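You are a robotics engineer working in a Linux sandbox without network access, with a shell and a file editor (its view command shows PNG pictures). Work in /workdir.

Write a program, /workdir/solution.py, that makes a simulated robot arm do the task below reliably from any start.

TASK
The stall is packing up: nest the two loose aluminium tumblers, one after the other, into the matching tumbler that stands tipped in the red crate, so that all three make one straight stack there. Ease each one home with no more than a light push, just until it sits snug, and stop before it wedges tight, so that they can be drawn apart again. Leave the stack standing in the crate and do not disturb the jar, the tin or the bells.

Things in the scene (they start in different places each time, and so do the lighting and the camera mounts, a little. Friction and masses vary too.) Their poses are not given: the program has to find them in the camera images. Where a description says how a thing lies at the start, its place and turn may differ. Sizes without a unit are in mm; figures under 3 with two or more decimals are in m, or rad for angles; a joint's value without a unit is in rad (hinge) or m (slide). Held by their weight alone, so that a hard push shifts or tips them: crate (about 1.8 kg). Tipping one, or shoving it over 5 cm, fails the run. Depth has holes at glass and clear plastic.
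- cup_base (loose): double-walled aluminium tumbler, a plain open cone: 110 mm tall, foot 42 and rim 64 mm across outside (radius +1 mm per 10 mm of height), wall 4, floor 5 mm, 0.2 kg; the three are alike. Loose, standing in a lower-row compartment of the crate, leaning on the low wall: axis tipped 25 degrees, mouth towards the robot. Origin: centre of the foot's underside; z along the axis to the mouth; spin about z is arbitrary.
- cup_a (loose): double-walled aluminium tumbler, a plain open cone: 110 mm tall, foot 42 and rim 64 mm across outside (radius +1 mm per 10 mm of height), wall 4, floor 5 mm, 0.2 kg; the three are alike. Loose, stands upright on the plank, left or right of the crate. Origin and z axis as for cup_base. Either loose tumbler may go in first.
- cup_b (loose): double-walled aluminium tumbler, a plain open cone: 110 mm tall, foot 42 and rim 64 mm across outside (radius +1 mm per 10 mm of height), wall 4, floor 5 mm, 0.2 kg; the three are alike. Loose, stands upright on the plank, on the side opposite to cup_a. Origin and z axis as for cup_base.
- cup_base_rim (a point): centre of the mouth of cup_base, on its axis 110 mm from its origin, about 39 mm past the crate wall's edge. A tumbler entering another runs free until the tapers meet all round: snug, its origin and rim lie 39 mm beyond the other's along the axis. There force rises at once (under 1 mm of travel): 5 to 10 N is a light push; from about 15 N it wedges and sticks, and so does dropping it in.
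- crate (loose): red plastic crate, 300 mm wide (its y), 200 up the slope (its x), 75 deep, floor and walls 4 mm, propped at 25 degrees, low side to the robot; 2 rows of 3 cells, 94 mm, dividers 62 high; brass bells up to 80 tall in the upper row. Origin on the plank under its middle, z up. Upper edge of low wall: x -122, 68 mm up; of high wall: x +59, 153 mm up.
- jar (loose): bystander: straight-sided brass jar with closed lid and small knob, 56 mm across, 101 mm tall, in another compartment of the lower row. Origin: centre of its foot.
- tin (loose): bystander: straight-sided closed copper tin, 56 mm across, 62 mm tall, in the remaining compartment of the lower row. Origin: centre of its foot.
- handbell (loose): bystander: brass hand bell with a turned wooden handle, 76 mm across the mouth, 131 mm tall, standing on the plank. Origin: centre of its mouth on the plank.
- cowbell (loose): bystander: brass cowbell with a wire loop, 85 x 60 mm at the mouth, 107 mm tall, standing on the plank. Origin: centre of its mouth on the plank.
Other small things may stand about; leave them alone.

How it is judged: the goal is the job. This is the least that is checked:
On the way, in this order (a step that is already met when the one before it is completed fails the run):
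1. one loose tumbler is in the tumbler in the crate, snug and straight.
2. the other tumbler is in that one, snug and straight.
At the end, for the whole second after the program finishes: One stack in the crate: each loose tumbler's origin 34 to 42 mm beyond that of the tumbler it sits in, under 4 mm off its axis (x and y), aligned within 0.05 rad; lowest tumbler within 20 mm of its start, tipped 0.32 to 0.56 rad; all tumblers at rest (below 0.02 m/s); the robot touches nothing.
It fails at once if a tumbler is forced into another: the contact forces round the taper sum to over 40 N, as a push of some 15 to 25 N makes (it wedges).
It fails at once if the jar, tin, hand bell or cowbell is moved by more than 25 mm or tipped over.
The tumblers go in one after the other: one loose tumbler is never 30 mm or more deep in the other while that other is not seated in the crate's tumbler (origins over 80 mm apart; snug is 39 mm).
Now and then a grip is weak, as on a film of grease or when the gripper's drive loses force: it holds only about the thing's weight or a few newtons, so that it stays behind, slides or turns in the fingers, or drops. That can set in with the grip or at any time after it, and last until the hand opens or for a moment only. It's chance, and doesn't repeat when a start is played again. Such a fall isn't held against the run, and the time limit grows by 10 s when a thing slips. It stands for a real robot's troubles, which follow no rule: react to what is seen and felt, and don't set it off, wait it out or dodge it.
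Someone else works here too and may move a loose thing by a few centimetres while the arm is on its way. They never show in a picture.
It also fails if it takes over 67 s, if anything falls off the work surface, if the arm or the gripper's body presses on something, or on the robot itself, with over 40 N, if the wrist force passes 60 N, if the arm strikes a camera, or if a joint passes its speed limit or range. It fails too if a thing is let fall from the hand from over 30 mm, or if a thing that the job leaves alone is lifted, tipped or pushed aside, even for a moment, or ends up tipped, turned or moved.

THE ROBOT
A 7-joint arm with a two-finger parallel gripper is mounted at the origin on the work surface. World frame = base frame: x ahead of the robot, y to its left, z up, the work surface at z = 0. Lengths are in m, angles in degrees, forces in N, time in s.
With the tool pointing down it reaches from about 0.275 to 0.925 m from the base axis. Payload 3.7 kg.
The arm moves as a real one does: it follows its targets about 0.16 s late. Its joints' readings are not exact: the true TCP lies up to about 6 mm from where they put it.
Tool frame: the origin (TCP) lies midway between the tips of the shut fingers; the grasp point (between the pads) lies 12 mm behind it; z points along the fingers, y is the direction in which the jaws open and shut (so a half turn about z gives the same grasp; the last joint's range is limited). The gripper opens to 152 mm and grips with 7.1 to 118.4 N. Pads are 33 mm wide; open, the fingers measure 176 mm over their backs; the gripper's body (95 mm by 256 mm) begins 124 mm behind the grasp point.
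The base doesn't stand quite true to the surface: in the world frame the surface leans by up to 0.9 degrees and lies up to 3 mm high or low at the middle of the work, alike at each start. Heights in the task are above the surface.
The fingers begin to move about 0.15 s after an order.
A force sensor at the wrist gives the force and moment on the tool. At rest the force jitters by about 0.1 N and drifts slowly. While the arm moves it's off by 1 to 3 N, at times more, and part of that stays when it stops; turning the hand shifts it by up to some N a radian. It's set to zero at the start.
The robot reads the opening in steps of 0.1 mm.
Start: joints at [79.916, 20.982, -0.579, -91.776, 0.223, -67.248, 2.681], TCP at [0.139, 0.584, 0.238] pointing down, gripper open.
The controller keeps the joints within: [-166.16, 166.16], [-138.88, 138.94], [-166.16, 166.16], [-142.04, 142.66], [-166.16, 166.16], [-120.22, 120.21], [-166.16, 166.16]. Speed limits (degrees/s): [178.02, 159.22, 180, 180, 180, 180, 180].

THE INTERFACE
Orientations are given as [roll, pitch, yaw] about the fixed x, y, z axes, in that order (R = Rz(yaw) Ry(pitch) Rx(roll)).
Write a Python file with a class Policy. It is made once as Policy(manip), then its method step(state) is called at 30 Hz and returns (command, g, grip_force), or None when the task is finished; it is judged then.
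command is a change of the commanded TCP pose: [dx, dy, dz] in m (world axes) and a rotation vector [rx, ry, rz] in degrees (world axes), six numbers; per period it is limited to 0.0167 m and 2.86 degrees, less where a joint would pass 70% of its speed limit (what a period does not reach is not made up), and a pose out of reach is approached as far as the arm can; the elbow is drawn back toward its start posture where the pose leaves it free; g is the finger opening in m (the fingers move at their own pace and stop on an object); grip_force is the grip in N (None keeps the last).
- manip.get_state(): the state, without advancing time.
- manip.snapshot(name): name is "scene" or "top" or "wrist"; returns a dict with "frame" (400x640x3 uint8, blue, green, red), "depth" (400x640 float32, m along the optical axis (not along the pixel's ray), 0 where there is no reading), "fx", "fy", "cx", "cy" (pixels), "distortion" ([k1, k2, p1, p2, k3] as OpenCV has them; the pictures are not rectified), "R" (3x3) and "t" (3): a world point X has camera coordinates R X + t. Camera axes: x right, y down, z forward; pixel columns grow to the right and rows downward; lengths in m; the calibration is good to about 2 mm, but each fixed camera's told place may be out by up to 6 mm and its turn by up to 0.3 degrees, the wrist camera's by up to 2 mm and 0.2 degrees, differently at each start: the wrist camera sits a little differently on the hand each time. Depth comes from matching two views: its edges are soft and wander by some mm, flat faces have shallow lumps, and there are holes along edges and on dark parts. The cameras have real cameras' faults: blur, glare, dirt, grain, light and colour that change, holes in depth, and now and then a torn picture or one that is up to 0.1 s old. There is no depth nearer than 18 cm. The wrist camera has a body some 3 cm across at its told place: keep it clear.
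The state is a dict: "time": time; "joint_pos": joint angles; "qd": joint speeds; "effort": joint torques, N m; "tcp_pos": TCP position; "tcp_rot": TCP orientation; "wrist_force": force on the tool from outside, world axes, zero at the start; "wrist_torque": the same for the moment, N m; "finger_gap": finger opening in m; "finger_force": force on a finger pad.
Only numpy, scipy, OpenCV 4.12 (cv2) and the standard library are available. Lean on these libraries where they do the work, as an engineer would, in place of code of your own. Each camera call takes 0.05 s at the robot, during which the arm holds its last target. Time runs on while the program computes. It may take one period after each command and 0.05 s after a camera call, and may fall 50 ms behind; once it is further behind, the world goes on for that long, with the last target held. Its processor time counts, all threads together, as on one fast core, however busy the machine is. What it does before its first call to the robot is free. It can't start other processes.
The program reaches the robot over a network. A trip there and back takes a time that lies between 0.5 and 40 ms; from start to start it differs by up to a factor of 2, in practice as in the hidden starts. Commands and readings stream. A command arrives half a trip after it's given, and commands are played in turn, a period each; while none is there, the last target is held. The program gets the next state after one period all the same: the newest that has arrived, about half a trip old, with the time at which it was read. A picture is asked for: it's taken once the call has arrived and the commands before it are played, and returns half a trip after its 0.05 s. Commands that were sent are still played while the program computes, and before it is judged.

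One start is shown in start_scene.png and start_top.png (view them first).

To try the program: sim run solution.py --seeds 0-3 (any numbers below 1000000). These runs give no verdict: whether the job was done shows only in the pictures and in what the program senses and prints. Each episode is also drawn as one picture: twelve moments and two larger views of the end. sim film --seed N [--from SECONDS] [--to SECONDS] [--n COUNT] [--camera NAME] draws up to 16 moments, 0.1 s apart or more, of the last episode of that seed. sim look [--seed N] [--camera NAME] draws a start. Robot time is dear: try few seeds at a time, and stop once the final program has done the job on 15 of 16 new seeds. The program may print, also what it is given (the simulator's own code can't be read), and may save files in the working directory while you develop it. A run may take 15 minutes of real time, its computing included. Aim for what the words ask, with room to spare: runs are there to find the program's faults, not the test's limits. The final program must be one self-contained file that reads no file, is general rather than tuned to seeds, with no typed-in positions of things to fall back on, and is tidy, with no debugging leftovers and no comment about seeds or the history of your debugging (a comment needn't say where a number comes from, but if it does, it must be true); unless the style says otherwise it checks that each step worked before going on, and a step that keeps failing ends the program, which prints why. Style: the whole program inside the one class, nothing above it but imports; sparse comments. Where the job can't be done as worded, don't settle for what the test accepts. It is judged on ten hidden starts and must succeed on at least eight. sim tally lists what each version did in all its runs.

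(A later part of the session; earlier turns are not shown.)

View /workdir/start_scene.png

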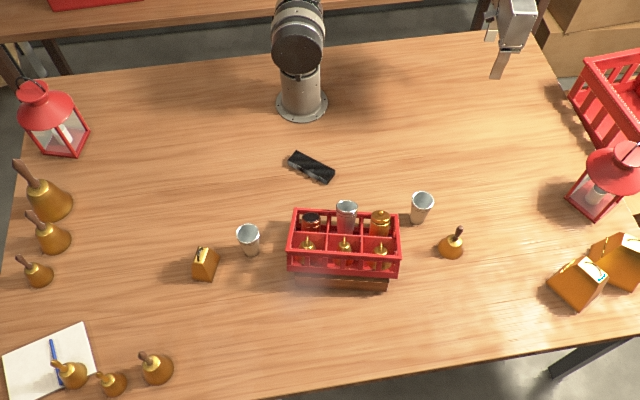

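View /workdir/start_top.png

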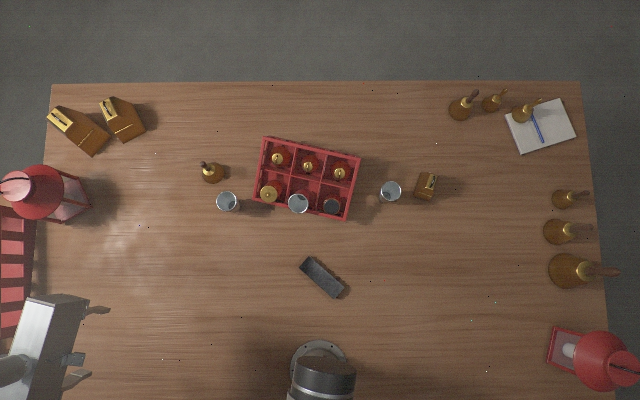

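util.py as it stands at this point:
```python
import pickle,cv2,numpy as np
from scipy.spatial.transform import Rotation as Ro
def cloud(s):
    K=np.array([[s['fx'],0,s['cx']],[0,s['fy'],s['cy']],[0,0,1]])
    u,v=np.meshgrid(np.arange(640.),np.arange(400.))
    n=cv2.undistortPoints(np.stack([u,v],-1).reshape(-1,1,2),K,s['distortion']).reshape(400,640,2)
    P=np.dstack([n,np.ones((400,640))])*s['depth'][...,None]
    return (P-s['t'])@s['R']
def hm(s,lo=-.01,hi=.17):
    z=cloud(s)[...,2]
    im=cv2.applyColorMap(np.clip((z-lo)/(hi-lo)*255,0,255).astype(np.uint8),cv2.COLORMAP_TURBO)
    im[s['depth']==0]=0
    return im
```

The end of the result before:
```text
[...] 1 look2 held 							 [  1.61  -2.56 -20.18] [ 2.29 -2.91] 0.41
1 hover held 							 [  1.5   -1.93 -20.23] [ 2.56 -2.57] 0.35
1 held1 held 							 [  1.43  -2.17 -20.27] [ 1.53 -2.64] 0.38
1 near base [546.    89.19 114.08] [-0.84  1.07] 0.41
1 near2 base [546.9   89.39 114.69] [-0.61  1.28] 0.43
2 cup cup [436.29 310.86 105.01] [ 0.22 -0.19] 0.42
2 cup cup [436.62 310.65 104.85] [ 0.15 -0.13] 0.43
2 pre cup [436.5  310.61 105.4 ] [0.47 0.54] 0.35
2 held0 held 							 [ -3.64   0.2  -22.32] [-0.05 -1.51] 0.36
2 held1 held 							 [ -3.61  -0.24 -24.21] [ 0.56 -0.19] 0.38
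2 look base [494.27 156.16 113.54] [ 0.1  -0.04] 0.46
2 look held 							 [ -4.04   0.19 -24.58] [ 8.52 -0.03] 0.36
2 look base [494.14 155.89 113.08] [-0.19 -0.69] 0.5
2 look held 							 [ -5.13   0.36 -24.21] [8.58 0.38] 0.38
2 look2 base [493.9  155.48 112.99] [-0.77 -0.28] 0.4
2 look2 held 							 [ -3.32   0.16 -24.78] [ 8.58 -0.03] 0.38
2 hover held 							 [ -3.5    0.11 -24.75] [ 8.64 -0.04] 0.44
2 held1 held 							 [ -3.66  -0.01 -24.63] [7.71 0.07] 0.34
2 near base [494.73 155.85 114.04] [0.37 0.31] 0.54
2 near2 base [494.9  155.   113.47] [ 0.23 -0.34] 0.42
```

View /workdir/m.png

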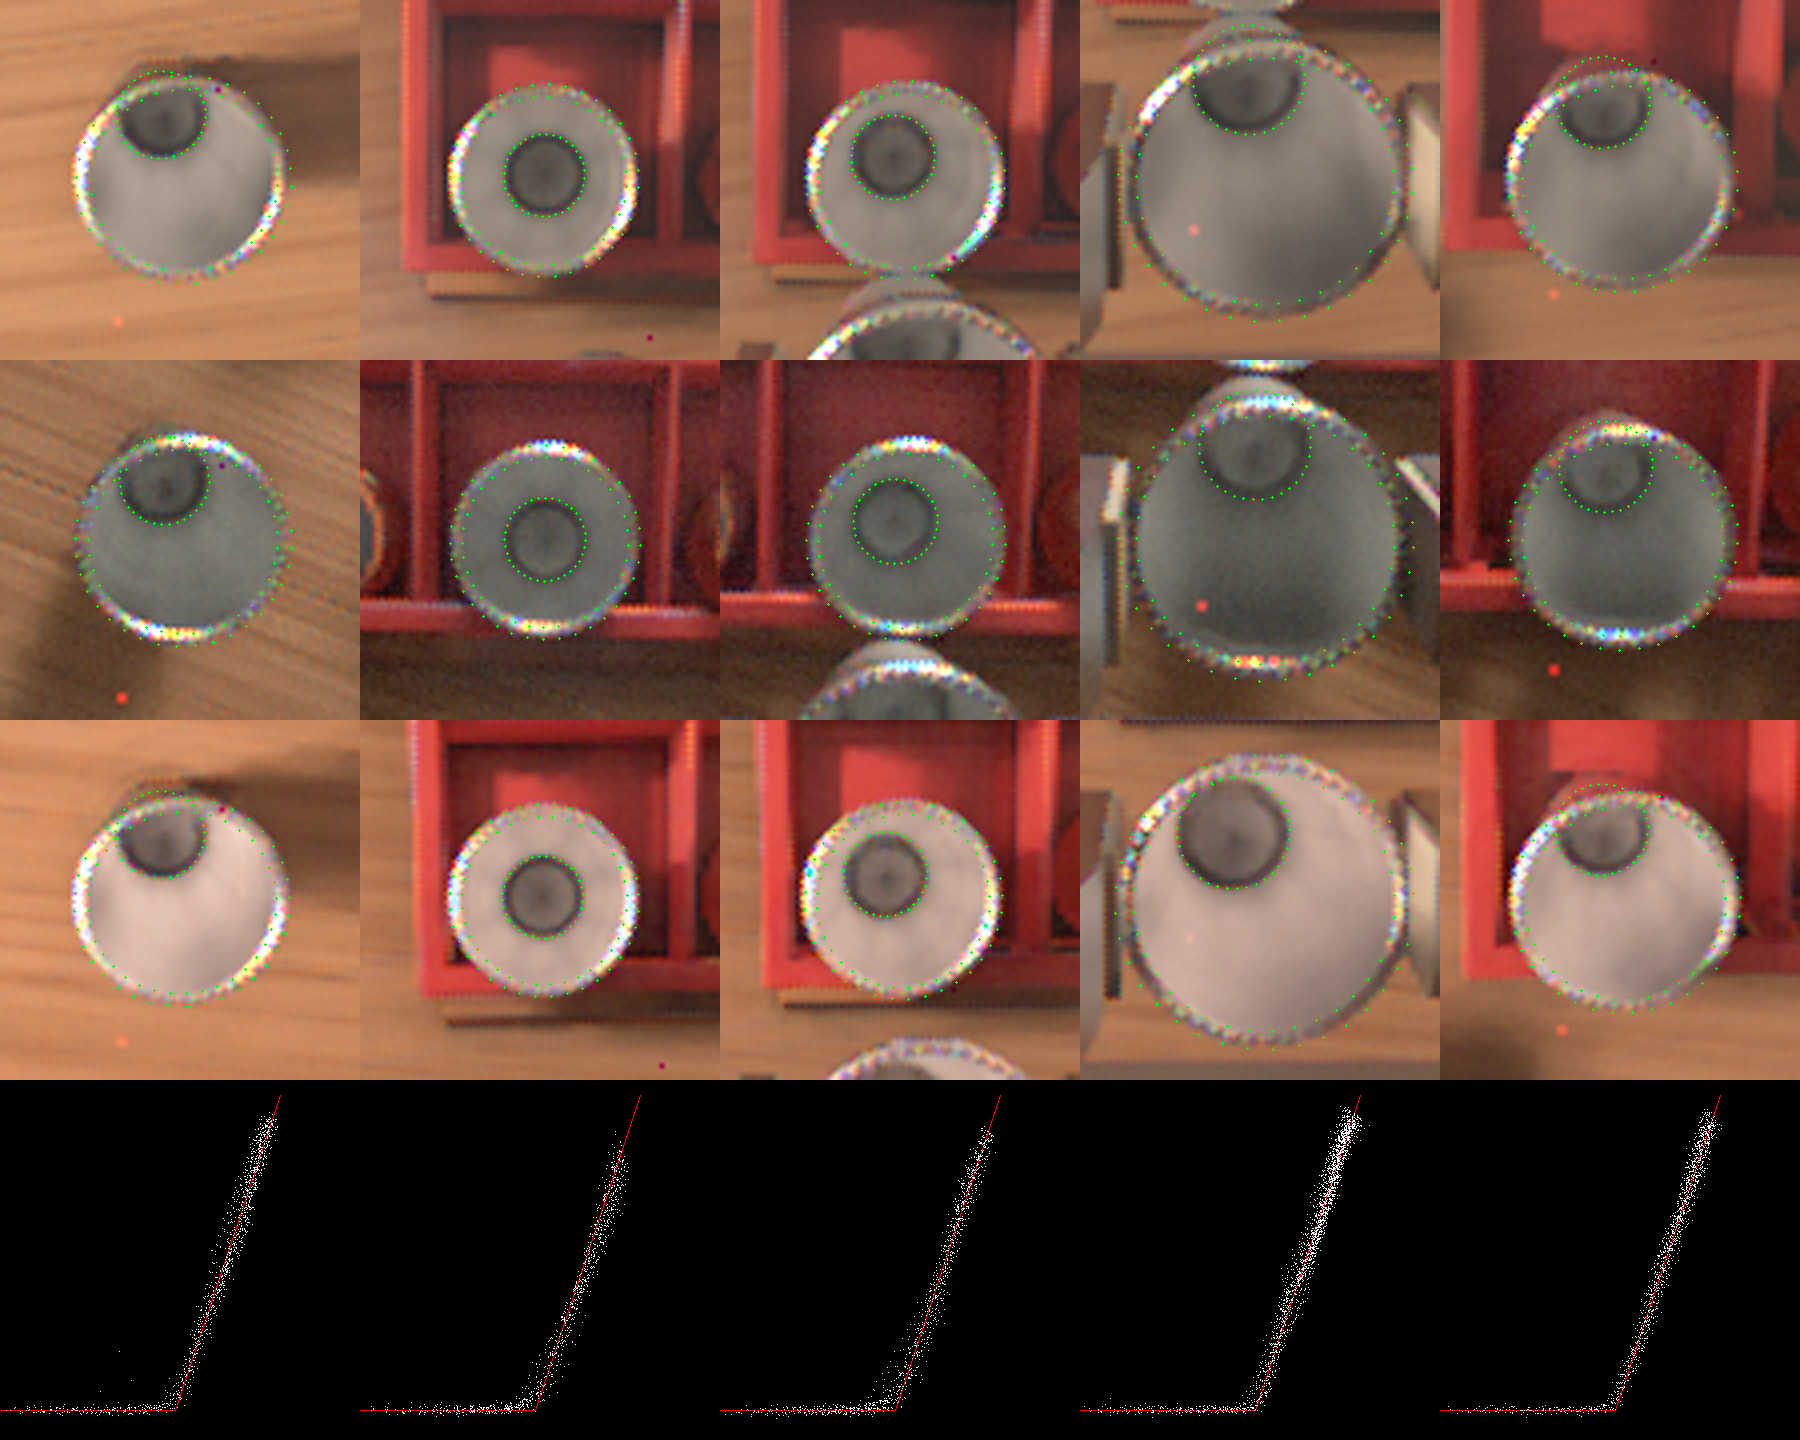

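```bash
cd /workdir; cat >> util.py <<'E'
def plot(panels,fn='m.png',W=1800,H=260):
    cols=[(0,0,220),(0,150,0),(220,0,0),(0,0,0),(200,0,200),(0,160,200),(150,150,0)];out=[]
    for name,t,Y,lim in panels:
        im=np.full((H,W,3),255,np.uint8);Y=np.array(Y,float).reshape(len(t),-1);lo,hi=lim or (Y.min(),Y.max());t=np.array(t)
        fx=lambda x:50+(x-t[0])/(t[-1]-t[0])*(W-60);fy=lambda y:H-15-(np.clip(y,lo,hi)-lo)/(hi-lo+1e-9)*(H-30)
        for y in np.linspace(lo,hi,9):cv2.line(im,(50,int(fy(y))),(W,int(fy(y))),(225,)*3);cv2.putText(im,f'{y:.1f}',(0,int(fy(y))+4),0,.4,(0,0,0))
        for x in range(int(t[0])+1,int(t[-1])+1):cv2.line(im,(int(fx(x)),0),(int(fx(x)),H),(225,)*3);cv2.putText(im,str(x),(int(fx(x)),H-2),0,.4,(0,0,0))
        for j in range(Y.shape[1]):cv2.polylines(im,[np.c_[fx(t),fy(Y[:,j])].astype(np.int32)],False,cols[j%7],1,cv2.LINE_AA)
        cv2.putText(im,name,(60,14),0,.5,(0,0,0));out.append(im)
    cv2.imwrite(fn,np.vstack(out))
E
cat > exp2.py <<'E'
import numpy as np, pickle
from scipy.spatial.transform import Rotation as Rot
class Policy:
    def __init__(s,m):
        s.m=m; s.job=s.run(); s.tr=[]
    def step(s,st):
        s.st=st; s.p=np.array(st['tcp_pos']); s.R=Rot.from_euler('xyz',st['tcp_rot'],degrees=True).as_matrix()
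        if not s.tr: s.c=s.p.copy()
        s.tr.append((st,s.c.copy()))
        try: c=next(s.job)
        except StopIteration:
            pickle.dump(s.tr,open(f'/workdir/data/dyn.pkl','wb'));return None
        c=np.zeros(6) if c is None else c;s.c+=c[:3]
        return c,.1,30
    def go(s,p,R,T,lin=False):
        p=np.array(p);p0,R0=s.cp,s.cR; rv=Rot.from_matrix(R@R0.T).as_rotvec(degrees=True)
        n=int(np.ceil(T*30));u=np.arange(n+1)/n
        if not lin:u=u**3*(10-15*u+6*u*u)
        for du in np.diff(u): yield np.r_[(p-p0)*du,rv*du]
        s.cp,s.cR=p.copy(),R
    def wait(s,t):
        for _ in range(round(t*30)): yield
    def frame(s,z,x):
        x=x-z*(x@z);x/=np.linalg.norm(x);return np.c_[x,np.cross(z,x),z]
    def run(s):
        s.cp,s.cR=s.p,s.R;fw=np.array([1.,0,0]);ax=np.array([-.4226,0,.9063])
        Rd=s.frame(np.array([0,0,-1.]),fw);Ri=s.frame(-ax,fw)
        yield from s.go([.46,.33,.30],Rd,2);yield from s.wait(2.5)
        yield from s.go([.46,.33,.22],Rd,.8);yield from s.wait(2.5)
        yield from s.go([.46,.33,.30],Rd,1.6);yield from s.wait(2)
        p=np.array([.46,.05,.33])
        yield from s.go(p,Ri,2);yield from s.wait(2.5)
        yield from s.go(p-ax*.07,Ri,1.5);yield from s.wait(1)
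        yield from s.go(p-ax*.08,Ri,3,True);yield from s.wait(1.5)
        yield from s.go(p-ax*.079,Ri,.1,True);yield from s.wait(1.5)
        yield from s.go(p-ax*.079+[0,.001,0],Ri,.1,True);yield from s.wait(1.5)
E
sim run exp2.py --seeds 0; python3 -c "
from util import *
tr=pickle.load(open('data/dyn.pkl','rb'));t=np.array([s['time'] for s,c in tr]);p=np.array([s['tcp_pos'] for s,c in tr]);c=np.array([c for s,c in tr])
cl=np.array([np.interp(t-.17,t,c[:,i]) for i in range(3)]).T
plot([('p',t,p,None),('err vs lagged cmd',t,(p-cl)*1e3,(-4,4)),('F',t,[s['wrist_force'] for s,c in tr],(-8,8)),('qd',t,[s['qd'] for s,c in tr],(-8,8)),('q',t,[s['joint_pos'] for s,c in tr],None)])"
```

View /workdir/m.png

```text
seed 0: ran (27.42 s)
  peaks (forces smoothed over 0.04 s; joint_speed as a share of its limit): {'wrist_N': 1.84, 'joint_speed': 0.16}
seed 0 drawn, picture: /workdir/pics/film_16_0.png
1 run
```

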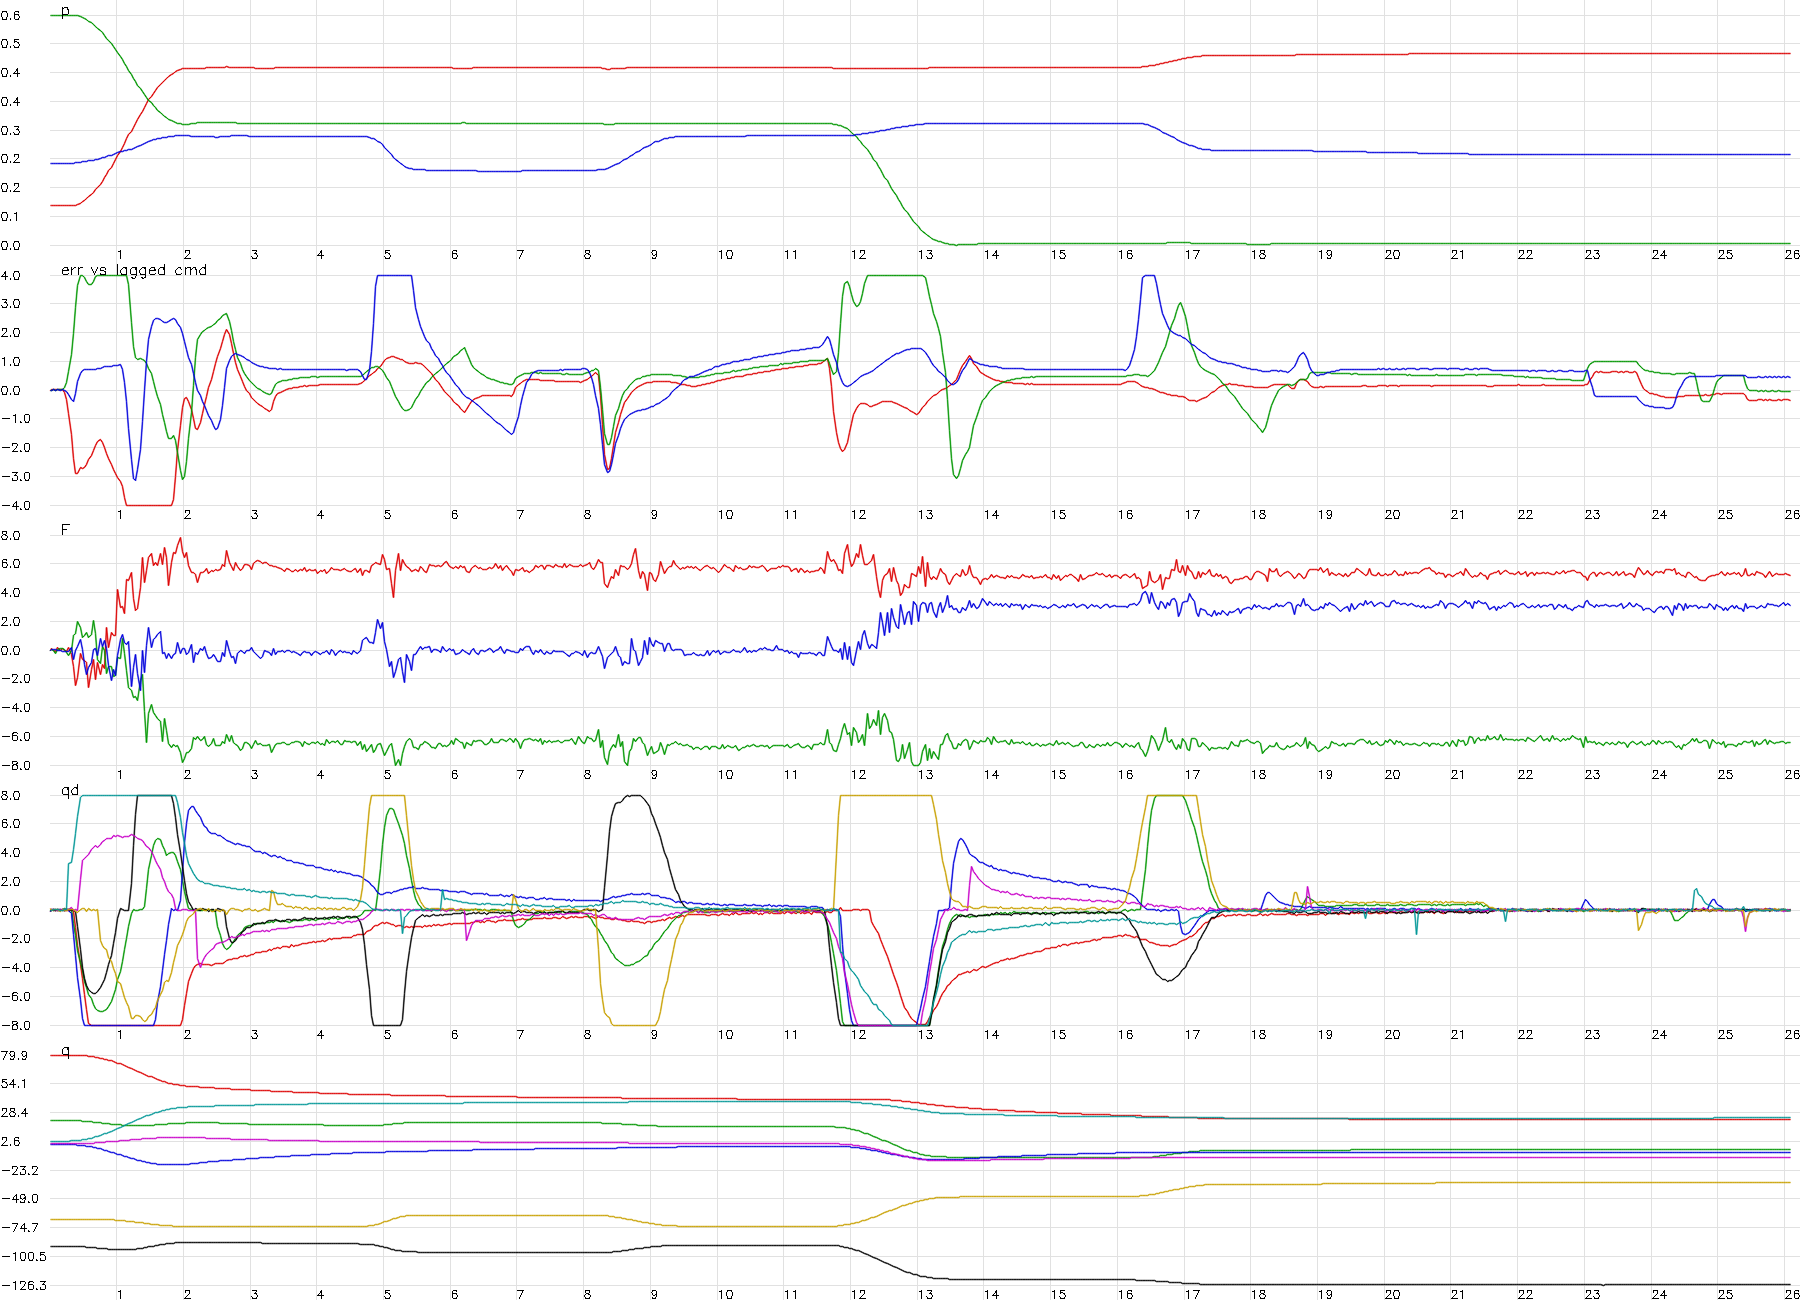

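```bash
cd /workdir; cat > solution.py <<'E'
import cv2
import numpy as np
from scipy import ndimage
from scipy.optimize import least_squares
from scipy.spatial.transform import Rotation


class Policy:
    """Nests two tumblers into the one in the crate. A tumbler's pose is (rim centre, axis)."""

    DT = 1 / 30
    UP = np.array([0.0, 0.0, 1.0])
    HEIGHT, FLOOR, RIM, BORE, TAPER, PITCH = 0.110, 0.005, 0.032, 0.028, 0.1, 0.039
    SLOPE = np.radians(25)
    BITE = 0.026
    OPEN, SHUT = 0.092, 0.030
    LIGHT, FIRM = 7.1, 45.0
    SNUG_FORCE = 5.0
    CARRY = 0.26

    class Retry(Exception):
        pass

    class Stop(Exception):
        pass

    def __init__(self, manip):
        self.manip = manip
        self.rays = {}
        self.opening, self.grip = self.OPEN, self.LIGHT
        self.holding = False
        self.forces = []
        self.job = self.run()

    def step(self, state):
        self.state = state
        self.pos = np.array(state["tcp_pos"])
        self.rot = Rotation.from_euler("xyz", state["tcp_rot"], degrees=True).as_matrix()
        self.forces = self.forces[-7:] + [np.array(state["wrist_force"])]
        try:
            command = next(self.job)
        except StopIteration:
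            return None
        return command, self.opening, self.grip

    def say(self, text):
        print(f"{self.state['time']:5.1f} s  {text}")

    # Geometry

    @staticmethod
    def unit(v):
        return v / np.linalg.norm(v)

    @staticmethod
    def across(v, axis):
        return v - np.multiply.outer(v @ axis, axis)

    def angle(self, a, b):
        return np.degrees(np.arccos(np.clip(a @ b, -1, 1)))

    def frame(self, z, x):
        x = self.unit(self.across(x, z))
        return np.column_stack([x, np.cross(z, x), z])

    def down(self, yaw):
        return self.frame(-self.normal, np.array([np.cos(yaw), np.sin(yaw), 0.0]))

    def height(self, points):
        return (points - self.table) @ self.normal

    def at_height(self, point, height):
        return point + (height - self.height(point)) * self.normal

    # Vision

    def look(self, name):
        shot = self.manip.snapshot(name)
        if name not in self.rays:
            rows, cols = shot["depth"].shape
            matrix = np.array([[shot["fx"], 0, shot["cx"]], [0, shot["fy"], shot["cy"]], [0, 0, 1]])
            pixels = np.dstack(np.meshgrid(np.arange(cols), np.arange(rows))).reshape(-1, 1, 2)
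            flat = cv2.undistortPoints(pixels.astype(float), matrix, np.array(shot["distortion"]))
            self.rays[name] = np.column_stack([flat[:, 0], np.ones(len(flat))])
        valid = np.flatnonzero(shot["depth"] > 0)
        eye = -shot["R"].T @ shot["t"]
        depth = shot["depth"].ravel()[valid]
        points = eye + (self.rays[name][valid] * depth[:, None]) @ shot["R"]
        return {"eye": eye, "R": shot["R"], "points": points, "depth": depth,
                "valid": valid, "frame": shot["frame"]}

    def colours(self, view):
        """How red and how grey each point is, whatever the brightness."""
        blurred = cv2.GaussianBlur(view["frame"].astype(np.float32), (0, 0), 1.2) + 1
        b, g, r = blurred.reshape(-1, 3)[view["valid"]].T
        return (r - g) / (r + g) - (g - b) / (g + b), (b - r) / (b + r)

    @staticmethod
    def in_reach(points):
        distance = np.hypot(points[..., 0], points[..., 1])
        return (distance > 0.22) & (distance < 0.88) & (points[..., 0] > 0.1)

    def blobs(self, view, mask):
        image = np.zeros(view["frame"].shape[:2], np.uint8)
        image.ravel()[view["valid"][mask]] = 1
        labels, count = ndimage.label(cv2.morphologyEx(image, cv2.MORPH_CLOSE, np.ones((3, 3))))
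        labels = labels.ravel()[view["valid"][mask]]
        points = view["points"][mask]
        return [points[labels == i] for i in np.flatnonzero(np.bincount(labels, minlength=1) > 60)]

    def find_table(self, view):
        points = view["points"][self.in_reach(view["points"])][::7]
        design = np.column_stack([points[:, :2], np.ones(len(points))])
        plane = np.zeros(3)
        for tolerance in (0.025, 0.012, 0.006):
            near = abs(points[:, 2] - design @ plane) < tolerance
            plane = np.linalg.lstsq(design[near], points[near, 2], rcond=None)[0]
        return plane[2] * self.UP, self.unit(np.array([-plane[0], -plane[1], 1.0]))

    def find_crate(self, view):
        """Centre of the crate's outline and its yaw."""
        height = self.height(view["points"])
        mask = self.in_reach(view["points"]) & (height > 0.03) & (height < 0.17)
        best, least = None, 0.09
        for points in self.blobs(view, mask & (self.colours(view)[0] > 0.07)):
            centre, size, turn = cv2.minAreaRect(points[:, :2].astype(np.float32))
            misfit = abs(max(size) - 0.325) + abs(min(size) - 0.225)
            if misfit < least:
                best, least = (np.array([*centre, 0.0]), np.radians((turn + 45) % 90 - 45)), misfit
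        return best

    def in_crate(self, points):
        local = (points - self.crate) @ self.down(self.crate_yaw)
        return (abs(local[..., 0]) < 0.125) & (abs(local[..., 1]) < 0.165)

    def mouths(self, points, centre, axis, reach, cell):
        """Places near centre, best first, where a hollow ring lies in the plane across axis."""
        basis = self.frame(axis, np.array([1.0, 0.0, 0.0]))
        local = (points - centre) @ basis
        local = local[(local[:, 2] > -0.04) & (local[:, 2] < 0.015)]
        half = int((reach + 0.05) / cell)
        edges = (np.arange(-half, half + 2) - 0.5) * cell
        filled = (np.histogram2d(local[:, 0], local[:, 1], [edges, edges])[0] > 0).astype(np.float32)
        span = np.arange(-int(0.05 / cell), int(0.05 / cell) + 1) * cell
        radius = np.hypot(*np.meshgrid(span, span))
        ring, core = (radius > 0.023) & (radius < 0.032), radius < 0.017
        around = (radius > 0.039) & (radius < 0.047)
        score = cv2.filter2D(filled, -1, ring / ring.sum() - core / core.sum() - around / around.sum())
        peaks = np.argwhere((score == ndimage.maximum_filter(score, int(0.06 / cell))) & (score > 0.2))
        peaks = sorted(peaks, key=lambda peak: -score[tuple(peak)])
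        offsets = [(peak - half) * cell for peak in peaks]
        return [centre + basis[:, :2] @ offset for offset in offsets if np.hypot(*offset) < reach]

    def grey_mouths(self, view, centre, axis, reach):
        points, grey = view["points"], self.colours(view)[1]
        table = np.median(grey[abs(self.height(points)) < 0.015])
        found = []
        for rim in self.mouths(points, centre, axis, reach, 0.004):
            inside = np.linalg.norm(points - (rim - 0.02 * axis), axis=1) < 0.036
            if inside.sum() > 30 and np.median(grey[inside]) > table + 0.04:
                found.append(rim)
        return found

    def fit(self, view, rim, axis):
        """Fits the inner cone and floor to the depth seen through the mouth; None if it is not there."""
        eye = view["eye"]
        points = view["points"][((view["points"] - rim) ** 2).sum(axis=1) < 0.15 ** 2]
        for scale in (0.004, 0.002, 0.001):
            rays = points - eye
            hits = eye + rays * ((rim - eye) @ axis / (rays @ axis))[:, None]
            seen = points[((hits - rim) ** 2).sum(axis=1) < 0.025 ** 2]
            if len(seen) < 250:
                return None
            seen = seen[::len(seen) // 900 + 1] - rim
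            side = self.frame(axis, view["R"][0])[:, :2]

            def distance(q):
                offset = seen - q[:3]
                z = offset @ self.unit(axis + side @ q[3:])
                radius = np.sqrt(np.maximum((offset ** 2).sum(axis=1) - z ** 2, 0))
                return np.maximum(radius - self.BORE - self.TAPER * z, self.FLOOR - self.HEIGHT - z)

            result = least_squares(distance, np.zeros(5), loss="cauchy", f_scale=scale,
                                   x_scale=[1, 1, 1, 10, 10], ftol=1e-3, max_nfev=12)
            rim, axis = rim + result.x[:3], self.unit(axis + side @ result.x[3:])
        deep = np.percentile((seen - result.x[:3]) @ axis, 5) < -0.05
        return (rim, axis) if deep and np.mean(abs(result.fun) < 0.0015) > 0.7 else None

    def locate(self, view, rim, axis, reach):
        for guess in self.mouths(view["points"], rim, axis, reach, 0.002)[:3]:
            pose = self.fit(view, guess, axis)
            if pose and abs((pose[0] - rim) @ axis) < 0.025 and self.angle(pose[1], axis) < 12:
                return pose
        return None

    def locate_held(self, view):
        """Pose of the held tumbler in the tool frame."""
        rot = view["R"].T @ self.mount_rot
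        pos = view["eye"] - rot @ self.mount_pos
        rim, axis = self.held
        guesses = [(rim, axis)] + [(np.array([0, 0, -0.012]), self.unit(np.array([lean, 0, -1])))
                                   for lean in (0, 0.25, -0.25)]
        for rim, axis in guesses:
            pose = self.fit(view, pos + rot @ rim, rot @ axis)
            if pose and np.linalg.norm(pose[0] - pos) < 0.05:
                return (pose[0] - pos) @ rot, pose[1] @ rot
        return None

    def measure(self, finders, count):
        """Each finder's pose, averaged over several wrist pictures that agree."""
        found = [[] for _ in finders]
        for _ in range(count + 3):
            self.view = self.look("wrist")
            for finder, poses in zip(finders, found):
                pose = finder(self.view)
                if pose:
                    poses[:] = [p for p in poses if np.linalg.norm(p[0] - pose[0]) < 0.003] + [pose]
            yield from self.wait(self.DT)
            if all(len(poses) >= count for poses in found):
                break
        means = [np.mean(poses, axis=0) if poses else None for poses in found]
        return [None if mean is None else (mean[0], self.unit(mean[1])) for mean in means]

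    def survey(self):
        wrist = self.look("wrist")
        self.mount_rot = wrist["R"] @ self.rot
        self.mount_pos = (wrist["eye"] - self.pos) @ self.rot
        for _ in range(5):
            view = self.look("top")
            yield from self.wait(self.DT)
            self.table, self.normal = self.find_table(view)
            crate = self.find_crate(view)
            if crate is None:
                continue
            self.crate, self.crate_yaw = crate
            self.uphill = self.down(self.crate_yaw)[:, 0]
            axis = np.cos(self.SLOPE) * self.normal - np.sin(self.SLOPE) * self.uphill
            row = self.at_height(self.crate - 0.1 * self.uphill, 0.115)
            bases = [rim for rim in self.grey_mouths(view, row, axis, 0.14)
                     if abs((rim - row) @ self.uphill) < 0.03]
            self.loose = self.standing(view)
            if bases and len(self.loose) >= 2:
                self.stack = (bases[0], axis)
                self.loose = sorted(self.loose[:2], key=lambda rim: np.linalg.norm(rim - self.pos))
                self.clutter = view["points"][self.in_reach(view["points"])]
                return
        raise self.Stop("the crate and the three tumblers were not all found")

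    def standing(self, view):
        rims = self.grey_mouths(view, self.at_height(self.crate, self.HEIGHT), self.normal, 0.6)
        return [rim for rim in rims if self.in_reach(rim) and not self.in_crate(rim)]

    # Motion

    def command(self, shift, turn=np.zeros(3)):
        self.goal_pos = self.goal_pos + shift
        self.goal_rot = Rotation.from_rotvec(turn, degrees=True).as_matrix() @ self.goal_rot
        yield np.concatenate([shift, turn])
        if self.holding and self.state["finger_gap"] < 0.045:
            self.holding = False
            raise self.Retry("the tumbler slipped out of the fingers")

    def wait(self, seconds):
        for _ in range(round(seconds / self.DT)):
            yield from self.command(np.zeros(3))

    def move(self, pos, rot=None, speed=0.4):
        shift = pos - self.goal_pos
        turn = np.zeros(3)
        if rot is not None:
            turn = Rotation.from_matrix(rot @ self.goal_rot.T).as_rotvec(degrees=True)
        length = np.linalg.norm(shift)
        seconds = max(1.5 * length / speed, 1.5 * np.linalg.norm(turn) / 75, np.sqrt(5 * length), 0.2)
        u = np.linspace(0, 1, int(seconds / self.DT) + 2)
        for part in np.diff(u * u * (3 - 2 * u)):
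            yield from self.command(part * shift, part * turn)

    def reach(self, pos, rot, speed=0.4):
        """Moves and settles, making up what the controller left out."""
        for _ in range(3):
            yield from self.move(pos, rot, speed)
            yield from self.wait(0.4)
            turn = Rotation.from_matrix(rot @ self.rot.T).magnitude()
            if np.linalg.norm(pos - self.pos) < 0.006 and turn < np.radians(0.8):
                return
            self.goal_pos, self.goal_rot = self.pos, self.rot

    def force(self, samples=2):
        return np.mean(self.forces[-samples:], axis=0)

    def release(self):
        self.holding = False
        self.opening = self.OPEN
        yield from self.wait(0.2)
        for _ in range(30):
            if self.state["finger_gap"] > self.OPEN - 0.01:
                break
            yield from self.wait(self.DT)

    def close(self):
        self.opening, self.grip = self.SHUT, self.LIGHT
        for _ in range(45):
            yield from self.wait(self.DT)
            if self.state["finger_gap"] < 0.066:
                self.holding = True
                return
        raise self.Retry("the fingers did not close")

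    # Picking

    def stack_yaw(self):
        """Jaws along the slope, so that the tumbler cannot swing on them; camera to the handier side."""
        bearing = np.arctan2(self.stack[0][1], self.stack[0][0])
        return self.crate_yaw + (np.pi / 2 if bearing - self.crate_yaw > -0.15 else -np.pi / 2)

    def grasp_yaw(self, rim, points, wanted):
        height = self.height(points)
        offset = self.across(points[(height > 0.06) & (height < 0.16)] - rim, self.normal)
        distance = np.linalg.norm(offset, axis=1)
        offset = offset[(distance > 0.047) & (distance < 0.13)]

        def merit(yaw):
            local = abs(offset @ self.down(yaw))
            gaps = np.hypot(np.maximum(local[:, 0] - 0.017, 0), np.maximum(local[:, 1] - 0.075, 0))
            return np.sort(np.append(gaps, [0.025] * 4))[3].clip(max=0.025) - 0.005 * abs(yaw - wanted)

        bearing = np.arctan2(rim[1], rim[0])
        yaws = bearing + np.radians(np.arange(-110, 111, 10))
        return max(yaws[abs(yaws - self.yaw) < 2.9], key=merit)

    def pick(self, rim):
        self.yaw = self.grasp_yaw(rim, self.clutter, np.clip(self.yaw, *sorted([self.side, self.side / 3])))
        above = self.at_height(rim, 0.18)
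        yield from self.reach(above, self.down(self.yaw))
        old = rim
        for level in (0.18, 0.125):
            pose, = yield from self.measure([lambda v: self.locate(v, rim, self.normal, 0.1)], 1)
            if pose is None:
                raise self.Retry("the tumbler is not where it was seen")
            rim = pose[0]
            self.say(f"cup {rim*1e3} moved {(rim-old)*1e3}")
            if level == 0.18:
                yield from self.reach(rim + 0.02 * self.normal, self.down(self.yaw))
        yield from self.move(rim + 0.01 * self.normal)
        yield from self.move(rim - self.BITE * self.normal, speed=0.1)
        yield from self.wait(0.2)
        yield from self.close()
        yield from self.move(self.goal_pos + 0.012 * self.normal)
        self.grip = self.FIRM
        self.held = (-self.BITE * self.UP, -self.UP)
        yield from self.wait(0.3)
        held, = yield from self.measure([self.locate_held], 1)
        self.say(f"held {held[0]*1e3} {np.degrees(held[1][:2])} gap {self.state['finger_gap']}")
        self.held = held

    # Nesting

    def aligned(self, gap):
        """Tool pose that puts the held tumbler on the stack's axis, gap short of snug."""
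        rim, axis = self.stack
        rot = self.frame(-axis, self.down(self.side)[:, 0])
        rot = Rotation.align_vectors([axis], [rot @ self.held[1]])[0].as_matrix() @ rot
        return rim + (self.PITCH + gap) * axis - rot @ self.held[0], rot

    def viewpoint(self, gap):
        pos, rot = self.aligned(gap)
        return pos - 0.06 * rot[:, 0], rot

    def slide(self, tare, until):
        axis = self.stack[1]
        give = np.zeros(3)
        for _ in range(300):
            error = self.pos + self.rot @ self.held[0] - self.stack[0]
            gap = error @ axis - self.PITCH
            force = self.force() - tare
            push, lateral = force @ axis, self.across(force, axis)
            self.trace = (gap, push, lateral, self.across(error, axis), give)
            if until is not None and gap < until:
                return
            if push > self.SNUG_FORCE and gap < 0.004:
                self.say(f"snug at {gap*1e3:.1f} {push:.1f} {lateral}")
                return
            if gap < -0.008:
                return
            speed = np.clip(1.6 * (gap - 0.003), 0.0015, 0.05)
            if push > 2:
                speed = min(speed, 0.0015) * np.clip((7 - push) / 5, -2, 1)
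            size = np.linalg.norm(lateral)
            if size > 1.5:
                give = give + 0.0006 * min(size - 1.5, 5) * lateral / size * self.DT
            steer = np.clip(1.5 * (give - self.across(error, axis)), -0.01, 0.01)
            yield from self.command((steer - speed * axis) * self.DT)
        raise self.Retry("the tumbler does not go home")

    def nest(self):
        pos, rot = self.viewpoint(0.105)
        yield from self.move(self.at_height(self.goal_pos, self.CARRY))
        yield from self.move(self.at_height(pos, max(self.CARRY, self.height(pos))), rot)
        yield from self.reach(pos, rot)
        self.yaw = self.side
        stack, held = yield from self.measure([lambda v: self.locate(v, *self.stack, 0.07), self.locate_held], 3)
        self.say(f"stack {stack[0]*1e3} d {(stack[0]-self.stack[0])*1e3} {np.degrees(stack[1]-self.stack[1])} held {held[0]*1e3} {np.degrees(held[1][:2])} q {self.state['joint_pos']}")
        self.stack, self.held = stack, held
        yield from self.reach(*self.aligned(0.085))
        tare = self.force(5)
        yield from self.slide(tare, 0.04)
        self.grip = self.LIGHT
        yield from self.wait(0.3)
        held, = yield from self.measure([self.locate_held], 2)
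        self.say(f"held {held[0]*1e3} {np.degrees(held[1][:2])}")
        self.held = held
        yield from self.slide(tare, None)
        self.say(f"q {self.state['joint_pos']}")
        self.opening = self.OPEN
        yield from self.command(0.0005 * self.stack[1])
        yield from self.release()
        yield from self.move(self.goal_pos + 0.05 * self.stack[1])
        yield from self.reach(self.goal_pos - 0.04 * self.goal_rot[:, 0] + 0.02 * self.stack[1], self.goal_rot)
        rim, axis = self.stack
        top, = yield from self.measure([lambda v: self.locate(v, rim + self.PITCH * axis, axis, 0.04)], 2)
        self.say(f"top {(top[0]-rim)@axis*1e3:.1f} off {self.across(top[0]-rim, axis)*1e3} {self.angle(top[1],axis):.1f}")
        self.stack = top

    def run(self):
        self.goal_pos, self.goal_rot = self.pos, self.rot
        self.yaw = np.radians(self.state["tcp_rot"][2])
        yield from self.survey()
        self.side = self.stack_yaw()
        for rim in self.loose:
            yield from self.pick(rim)
            yield from self.nest()
E
cat > t3.py <<'E'
from util import *
import time,solution
np.set_printoptions(suppress=True,precision=1,linewidth=200)
class M:
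    def __init__(s,d):s.d=d
    def snapshot(s,n):return s.d[n]
for k in range(12):
    d=pickle.load(open(f'data/s{k}.pkl','rb'));p=solution.Policy(M(d));p.goal_pos=np.zeros(3);p.goal_rot=np.eye(3);p.job=p.survey();t=time.process_time()
    try:
        while p.step(d['st']) is not None:pass
        print(k,np.degrees(p.crate_yaw).round(1),p.stack[0]*1e3,((p.stack[0]-p.crate)@p.down(p.crate_yaw))*1e3,[r*1e3 for r in p.loose],len(p.standing(p.look('top'))),[r*1e3 for r in p.standing(p.look('scene'))],round(time.process_time()-t,2))
    except Exception as e:print(k,e,p.loose)
E
python3 t3.py
```

```text
0 6.4 [498.3 158.7 117.9] [-102.7 -105.2 -118.4] [array([440.2, 313.7, 113. ]), array([ 388.2, -206.3,  118. ])] 2 [array([ 384.2, -206.3,  118. ])] 1.19
1 -9.0 [493.9 145.8 116.4] [-103.7  -92.7 -117.1] [array([485.8, 350. , 111.7]), array([ 569.8, -250. ,  115.8])] 2 [array([ 557.8, -246. ,  115.8]), array([473.8, 354. , 111.7])] 1.69
2 19.3 [544.2  96.4 111.3] [-101.3    3.7 -111. ] [array([486.5, 385.4, 105.7]), array([ 470.5, -206.6,  108.2])] 2 [array([ 478.5, -206.6,  108.2]), array([490.5, 377.4, 105.7])] 1.61
3 -15.0 [ 531.2 -102.9  119.6] [ -99.8  100.  -118.4] [array([561.4, 359.8, 108.4]), array([ 545.4, -380.1,  118.1])] 2 [array([ 545.4, -376.1,  118.1]), array([557.4, 359.8, 108.4])] 1.5
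4 -18.7 [556.   27.6 112.2] [-100.9    8.9 -112.2] [array([426.4, 331.7, 105.7]), array([ 414.4, -364.3,  110.8])] 2 [array([ 410.4, -364.3,  110.8])] 1.09
5 4.1 [547.   90.9 103.8] [-106.4 -112.9 -104.5] [array([473.2, 330. ,  99.9]), array([ 505.2, -290. ,  105.2])] 2 [array([ 505.2, -298. ,  105.2])] 1.17
6 -5.1 [499.8 -38.8 114.6] [-101.6  104.7 -114.1] [array([422.3, 436.4, 105.7]), array([ 570.3, -379.6,  113.8])] 2 [array([ 558.3, -379.6,  113.8])] 1.37
7 1.9 [493.9   8.1 110.6] [-104.2  -92.2 -111.6] [array([537.1, 423.4, 102.8]), array([ 405.1, -244.6,  110.3])] 2 [array([ 409.1, -244.6,  110.3]), array([537.1, 419.4, 102.9])] 1.3
8 19.6 [534.7 101.3 114.6] [-103.3 -100.3 -115. ] [array([429.6, 305.4, 109.2]), array([ 501.6, -210.6,  114.4])] 2 [array([437.6, 301.4, 109.2]), array([ 509.6, -202.6,  114.3])] 1.37
9 28.8 [533.6  45.5 123.2] [ -99.3   -8.9 -122.8] [array([456.9, 325.5, 115.2]), array([ 448.9, -342.5,  121.7])] 2 [array([ 444.9, -342.5,  121.7]), array([448.9, 329.5, 115.2])] 1.54
10 2.6 [613.1 124.2 103.9] [-106.  -108.5 -103.9] [array([363.9, 336.5, 101.8]), array([ 535.9, -203.5,  103.3])] 2 [array([ 543.9, -199.5,  103.3])] 1.36
11 3.3 [571.3  -3.6 118.4] [-102.6  108.  -117.1] [array([371.5, 246.2, 113.3]), array([ 431.5, -429.8,  118.8])] 2 [array([ 427.5, -433.8,  118.8]), array([371.5, 238.2, 113.3])] 1.31
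```

```bash
cd /workdir; cat > dev.py <<'E'
import sys,pickle,traceback,numpy as np
sys.path.insert(0,'/workdir');sys.dont_write_bytecode=True
import solution
np.set_printoptions(suppress=True,precision=1,linewidth=200)
class Tap:
    def __init__(s,m,o):s.m=m;s.o=o
    def snapshot(s,n):
        v=s.m.snapshot(n);s.o.shots.append((n,v,s.o.state));return v
class Policy(solution.Policy):
    def __init__(s,m):
        s.shots=[];s.log=[];s.trace=None;super().__init__(Tap(m,s))
    def step(s,st):
        s.trace=None
        try:r=super().step(st)
        except Exception:traceback.print_exc(file=sys.stdout);r=None
        s.log.append((st,s.goal_pos,s.trace,s.grip))
        if r is None:
            tag='%d'%(np.linalg.norm(s.shots[1][1]['t'])*1e7%10000);print('tag',tag)
            pickle.dump((s.log,s.shots),open(f'/workdir/data/r{tag}.pkl','wb'))
        return r
E
cat > pl.py <<'E'
from util import *
import sys
pan=[]
for tag in sys.argv[1:]:
    log,_=pickle.load(open(f'data/r{tag}.pkl','rb'))
    L=[l for l in log if l[2] is not None];t=np.arange(len(L))/30
    pan.append((tag+' gap push lat',t,[[l[2][0]*1e3,l[2][1],*l[2][2]] for l in L],(-4,12)))
    pan.append((tag+' lat err xyz, give',t,[[*l[2][3]*1e3,*l[2][4]*1e3] for l in L],(-4,4)))
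    pan.append((tag+' F, gap/10',[l[0]['time'] for l in log],[[*l[0]['wrist_force'],l[0]['finger_gap']*100] for l in log],(-12,20)))
plot(pan,H=200)
E
sim run dev.py --seeds 0-2
```

```text
seed 0: ran (34.73 s)
  peaks (forces smoothed over 0.04 s; joint_speed as a share of its limit): {'wrist_N': 6.94, 'joint_speed': 0.4}
  printed:
      2.2 s  cup [437.7 310.1 105.3] moved [-2.4 -3.6 -7.7]
      3.3 s  cup [437.9 310.3 105.1] moved [-2.2 -3.4 -7.8]
      5.4 s  held [ -0.7   0.3 -26.5] [0.2 0.5] gap 0.061585
      8.6 s  stack [495.5 154.8 113.6] d [-2.7 -3.9 -4.4] [-0.3 -0.1 -0.1] held [ -0.6   0.1 -26.4] [0.3 0.2] q [  37.8   -4.7  -15.3 -131.8  -16.9  -29.4  -61.2]
     11.2 s  held [ -0.4   0.2 -26.1] [-0.2  0.6]
     15.5 s  snug at 0.6 5.4 [-0.7  0.2 -0.3]
     15.5 s  q [  51.    14.6  -25.9 -132.3  -12.3  -11.   -57.9]
     17.5 s  top 39.5 off [1.  0.  0.5] 0.4
     19.3 s  cup [ 383.6 -206.5  110.8] moved [-4.6 -0.2 -7.2]
     20.4 s  cup [ 384.3 -205.3  110.5] moved [-3.9  0.9 -7.5]
     22.4 s  held [ -2.2   0.1 -28. ] [0.2 0. ] gap 0.061472
     25.6 s  stack [480.1 153.6 149.1] d [ 0.2  0.4 -0.7] [ 0.6 -0.1  0.3] held [ -2.1   0.1 -27.9] [0.4 0.1] q [  13.   -12.2    7.5 -132.9   -8.3  -35.5  -70.1]
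     28.2 s  held [ -2.3   0.1 -27.7] [0.1 0.4]
     31.4 s  snug at 1.7 5.3 [-0.4 -0.7 -0.2]
     31.4 s  q [  37.5    5.3   -9.5 -134.3  -24.6  -19.4  -46.7]
     33.4 s  top 40.2 off [-1.2  0.1 -0.5] 1.3
    tag 8786
seed 1: ran (36.15 s)
  peaks (forces smoothed over 0.04 s; joint_speed as a share of its limit): {'wrist_N': 9.46, 'joint_speed': 0.34}
  printed:
      2.6 s  cup [485.9 377.3 105.1] moved [-0.6 -8.2 -0.6]
      3.7 s  cup [485.5 377.5 105.2] moved [-1.1 -7.9 -0.5]
      5.7 s  held [  0.5  -1.7 -27.6] [ 0.6 -0.9] gap 0.061585
      8.9 s  stack [550.3  89.8 116.4] d [ 6.1 -6.6  5.2] [ 0.2 -0.1  0.1] held [  0.5  -1.9 -27.8] [ 0.4 -1.3] q [  39.2   -0.2  -17.6 -128.5   -4.4  -25.9   95.8]
     11.6 s  held [  0.4  -1.9 -27.6] [ 0.3 -1.4]
     15.9 s  snug at 0.5 5.3 [-1.  -0.5 -0.5]
     15.9 s  q [  13.8   12.4   -5.4 -128.1   20.7  -14.8   60.6]
     17.8 s  top 39.6 off [-0.8  0.2 -0.3] 0.7
     19.6 s  cup [ 472.3 -209.   111. ] moved [ 1.7 -2.4  2.8]
     20.6 s  cup [ 472.4 -208.7  111. ] moved [ 1.8 -2.1  2.8]
     22.6 s  held [  1.3  -1.8 -26.7] [ 0.  -1.7] gap 0.061697999999999996
     25.8 s  stack [533.9  85.2 151.9] d [ 0.   0.6 -0.2] [ 0.  -0.1 -0. ] held [  1.3  -1.9 -26.9] [ 0.3 -1.7] q [  13.8   -8.8    5.4 -129.7   -0.1  -32.8   90.1]
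     28.3 s  held [  1.3  -1.9 -26.6] [ 0.  -1.8]
     32.9 s  snug at 0.5 5.0 [ 1.4 -0.3  0.6]
     32.9 s  q [  16.4    7.1   -7.3 -128.7   14.1  -18.3   67.7]
     34.8 s  top 39.5 off [ 1.2 -1.5  0.3] 0.7
    tag 939
seed 2: ran (33.16 s, 0.07 s of it while the program computed)
  peaks (forces smoothed over 0.04 s; joint_speed as a share of its limit): {'wrist_N': 11.25, 'joint_speed': 0.46}; upsets: ['cup_a was moved 19 mm at 18.2 s']
  printed:
      2.4 s  cup [480.9 347.1 104.8] moved [-4.9 -2.9 -6.9]
      3.4 s  cup [480.3 346.7 104.5] moved [-5.4 -3.3 -7.2]
      5.5 s  held [ -0.5  -0.1 -26.1] [0.3 0.1] gap 0.061585
      8.8 s  stack [490.1 145.5 113.6] d [-3.8 -0.3 -2.8] [-0.6  0.2 -0.3] held [ -0.6   0.  -26.2] [0.2 0.2] q [  43.4   -5.1  -12.3 -133.8  -30.3  -35.2  -27.7]
     11.4 s  held [ -0.6   0.1 -26.2] [-0.2  0.4]
     14.9 s  snug at 2.1 5.2 [ 1.6 -0.2  0.8]
     14.9 s  q [  58.8   16.5  -29.  -133.2  -36.1  -15.3  -15.4]
     16.9 s  top 40.3 off [ 1.  -0.2  0.5] 0.6
     18.9 s  cup [ 579.6 -260.5  109.2] moved [  9.8 -10.6  -6.6]
     20.0 s  cup [ 580.1 -260.5  109. ] moved [ 10.4 -10.5  -6.8]
     22.0 s  held [ -0.1   0.1 -28.6] [ 0.2 -0.1] gap 0.061472
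     25.4 s  stack [474.4 148.8 149.7] d [ 0.6  0.4 -0.7] [ 0.5 -0.3  0.3] held [ -0.   -0.  -28.6] [ 0.1 -0.5] q [  20.9  -12.6   10.4 -134.9  -21.8  -40.5  -35.2]
     28.0 s  held [ -0.   -0.  -28.3] [-0.  -0.3]
     29.9 s  snug at 3.8 5.1 [ 2.4 -0.8  1.1]
     29.9 s  q [  39.6    5.9   -6.4 -134.   -36.5  -26.7  -16.7]
     31.8 s  top 39.5 off [-0.8 -0.3 -0.3] 0.8
    tag 9366
seed 0 drawn, picture: /workdir/pics/film_19_0.png
seed 1 drawn, picture: /workdir/pics/film_19_1.png
seed 2 drawn, picture: /workdir/pics/film_19_2.png
3 run
```

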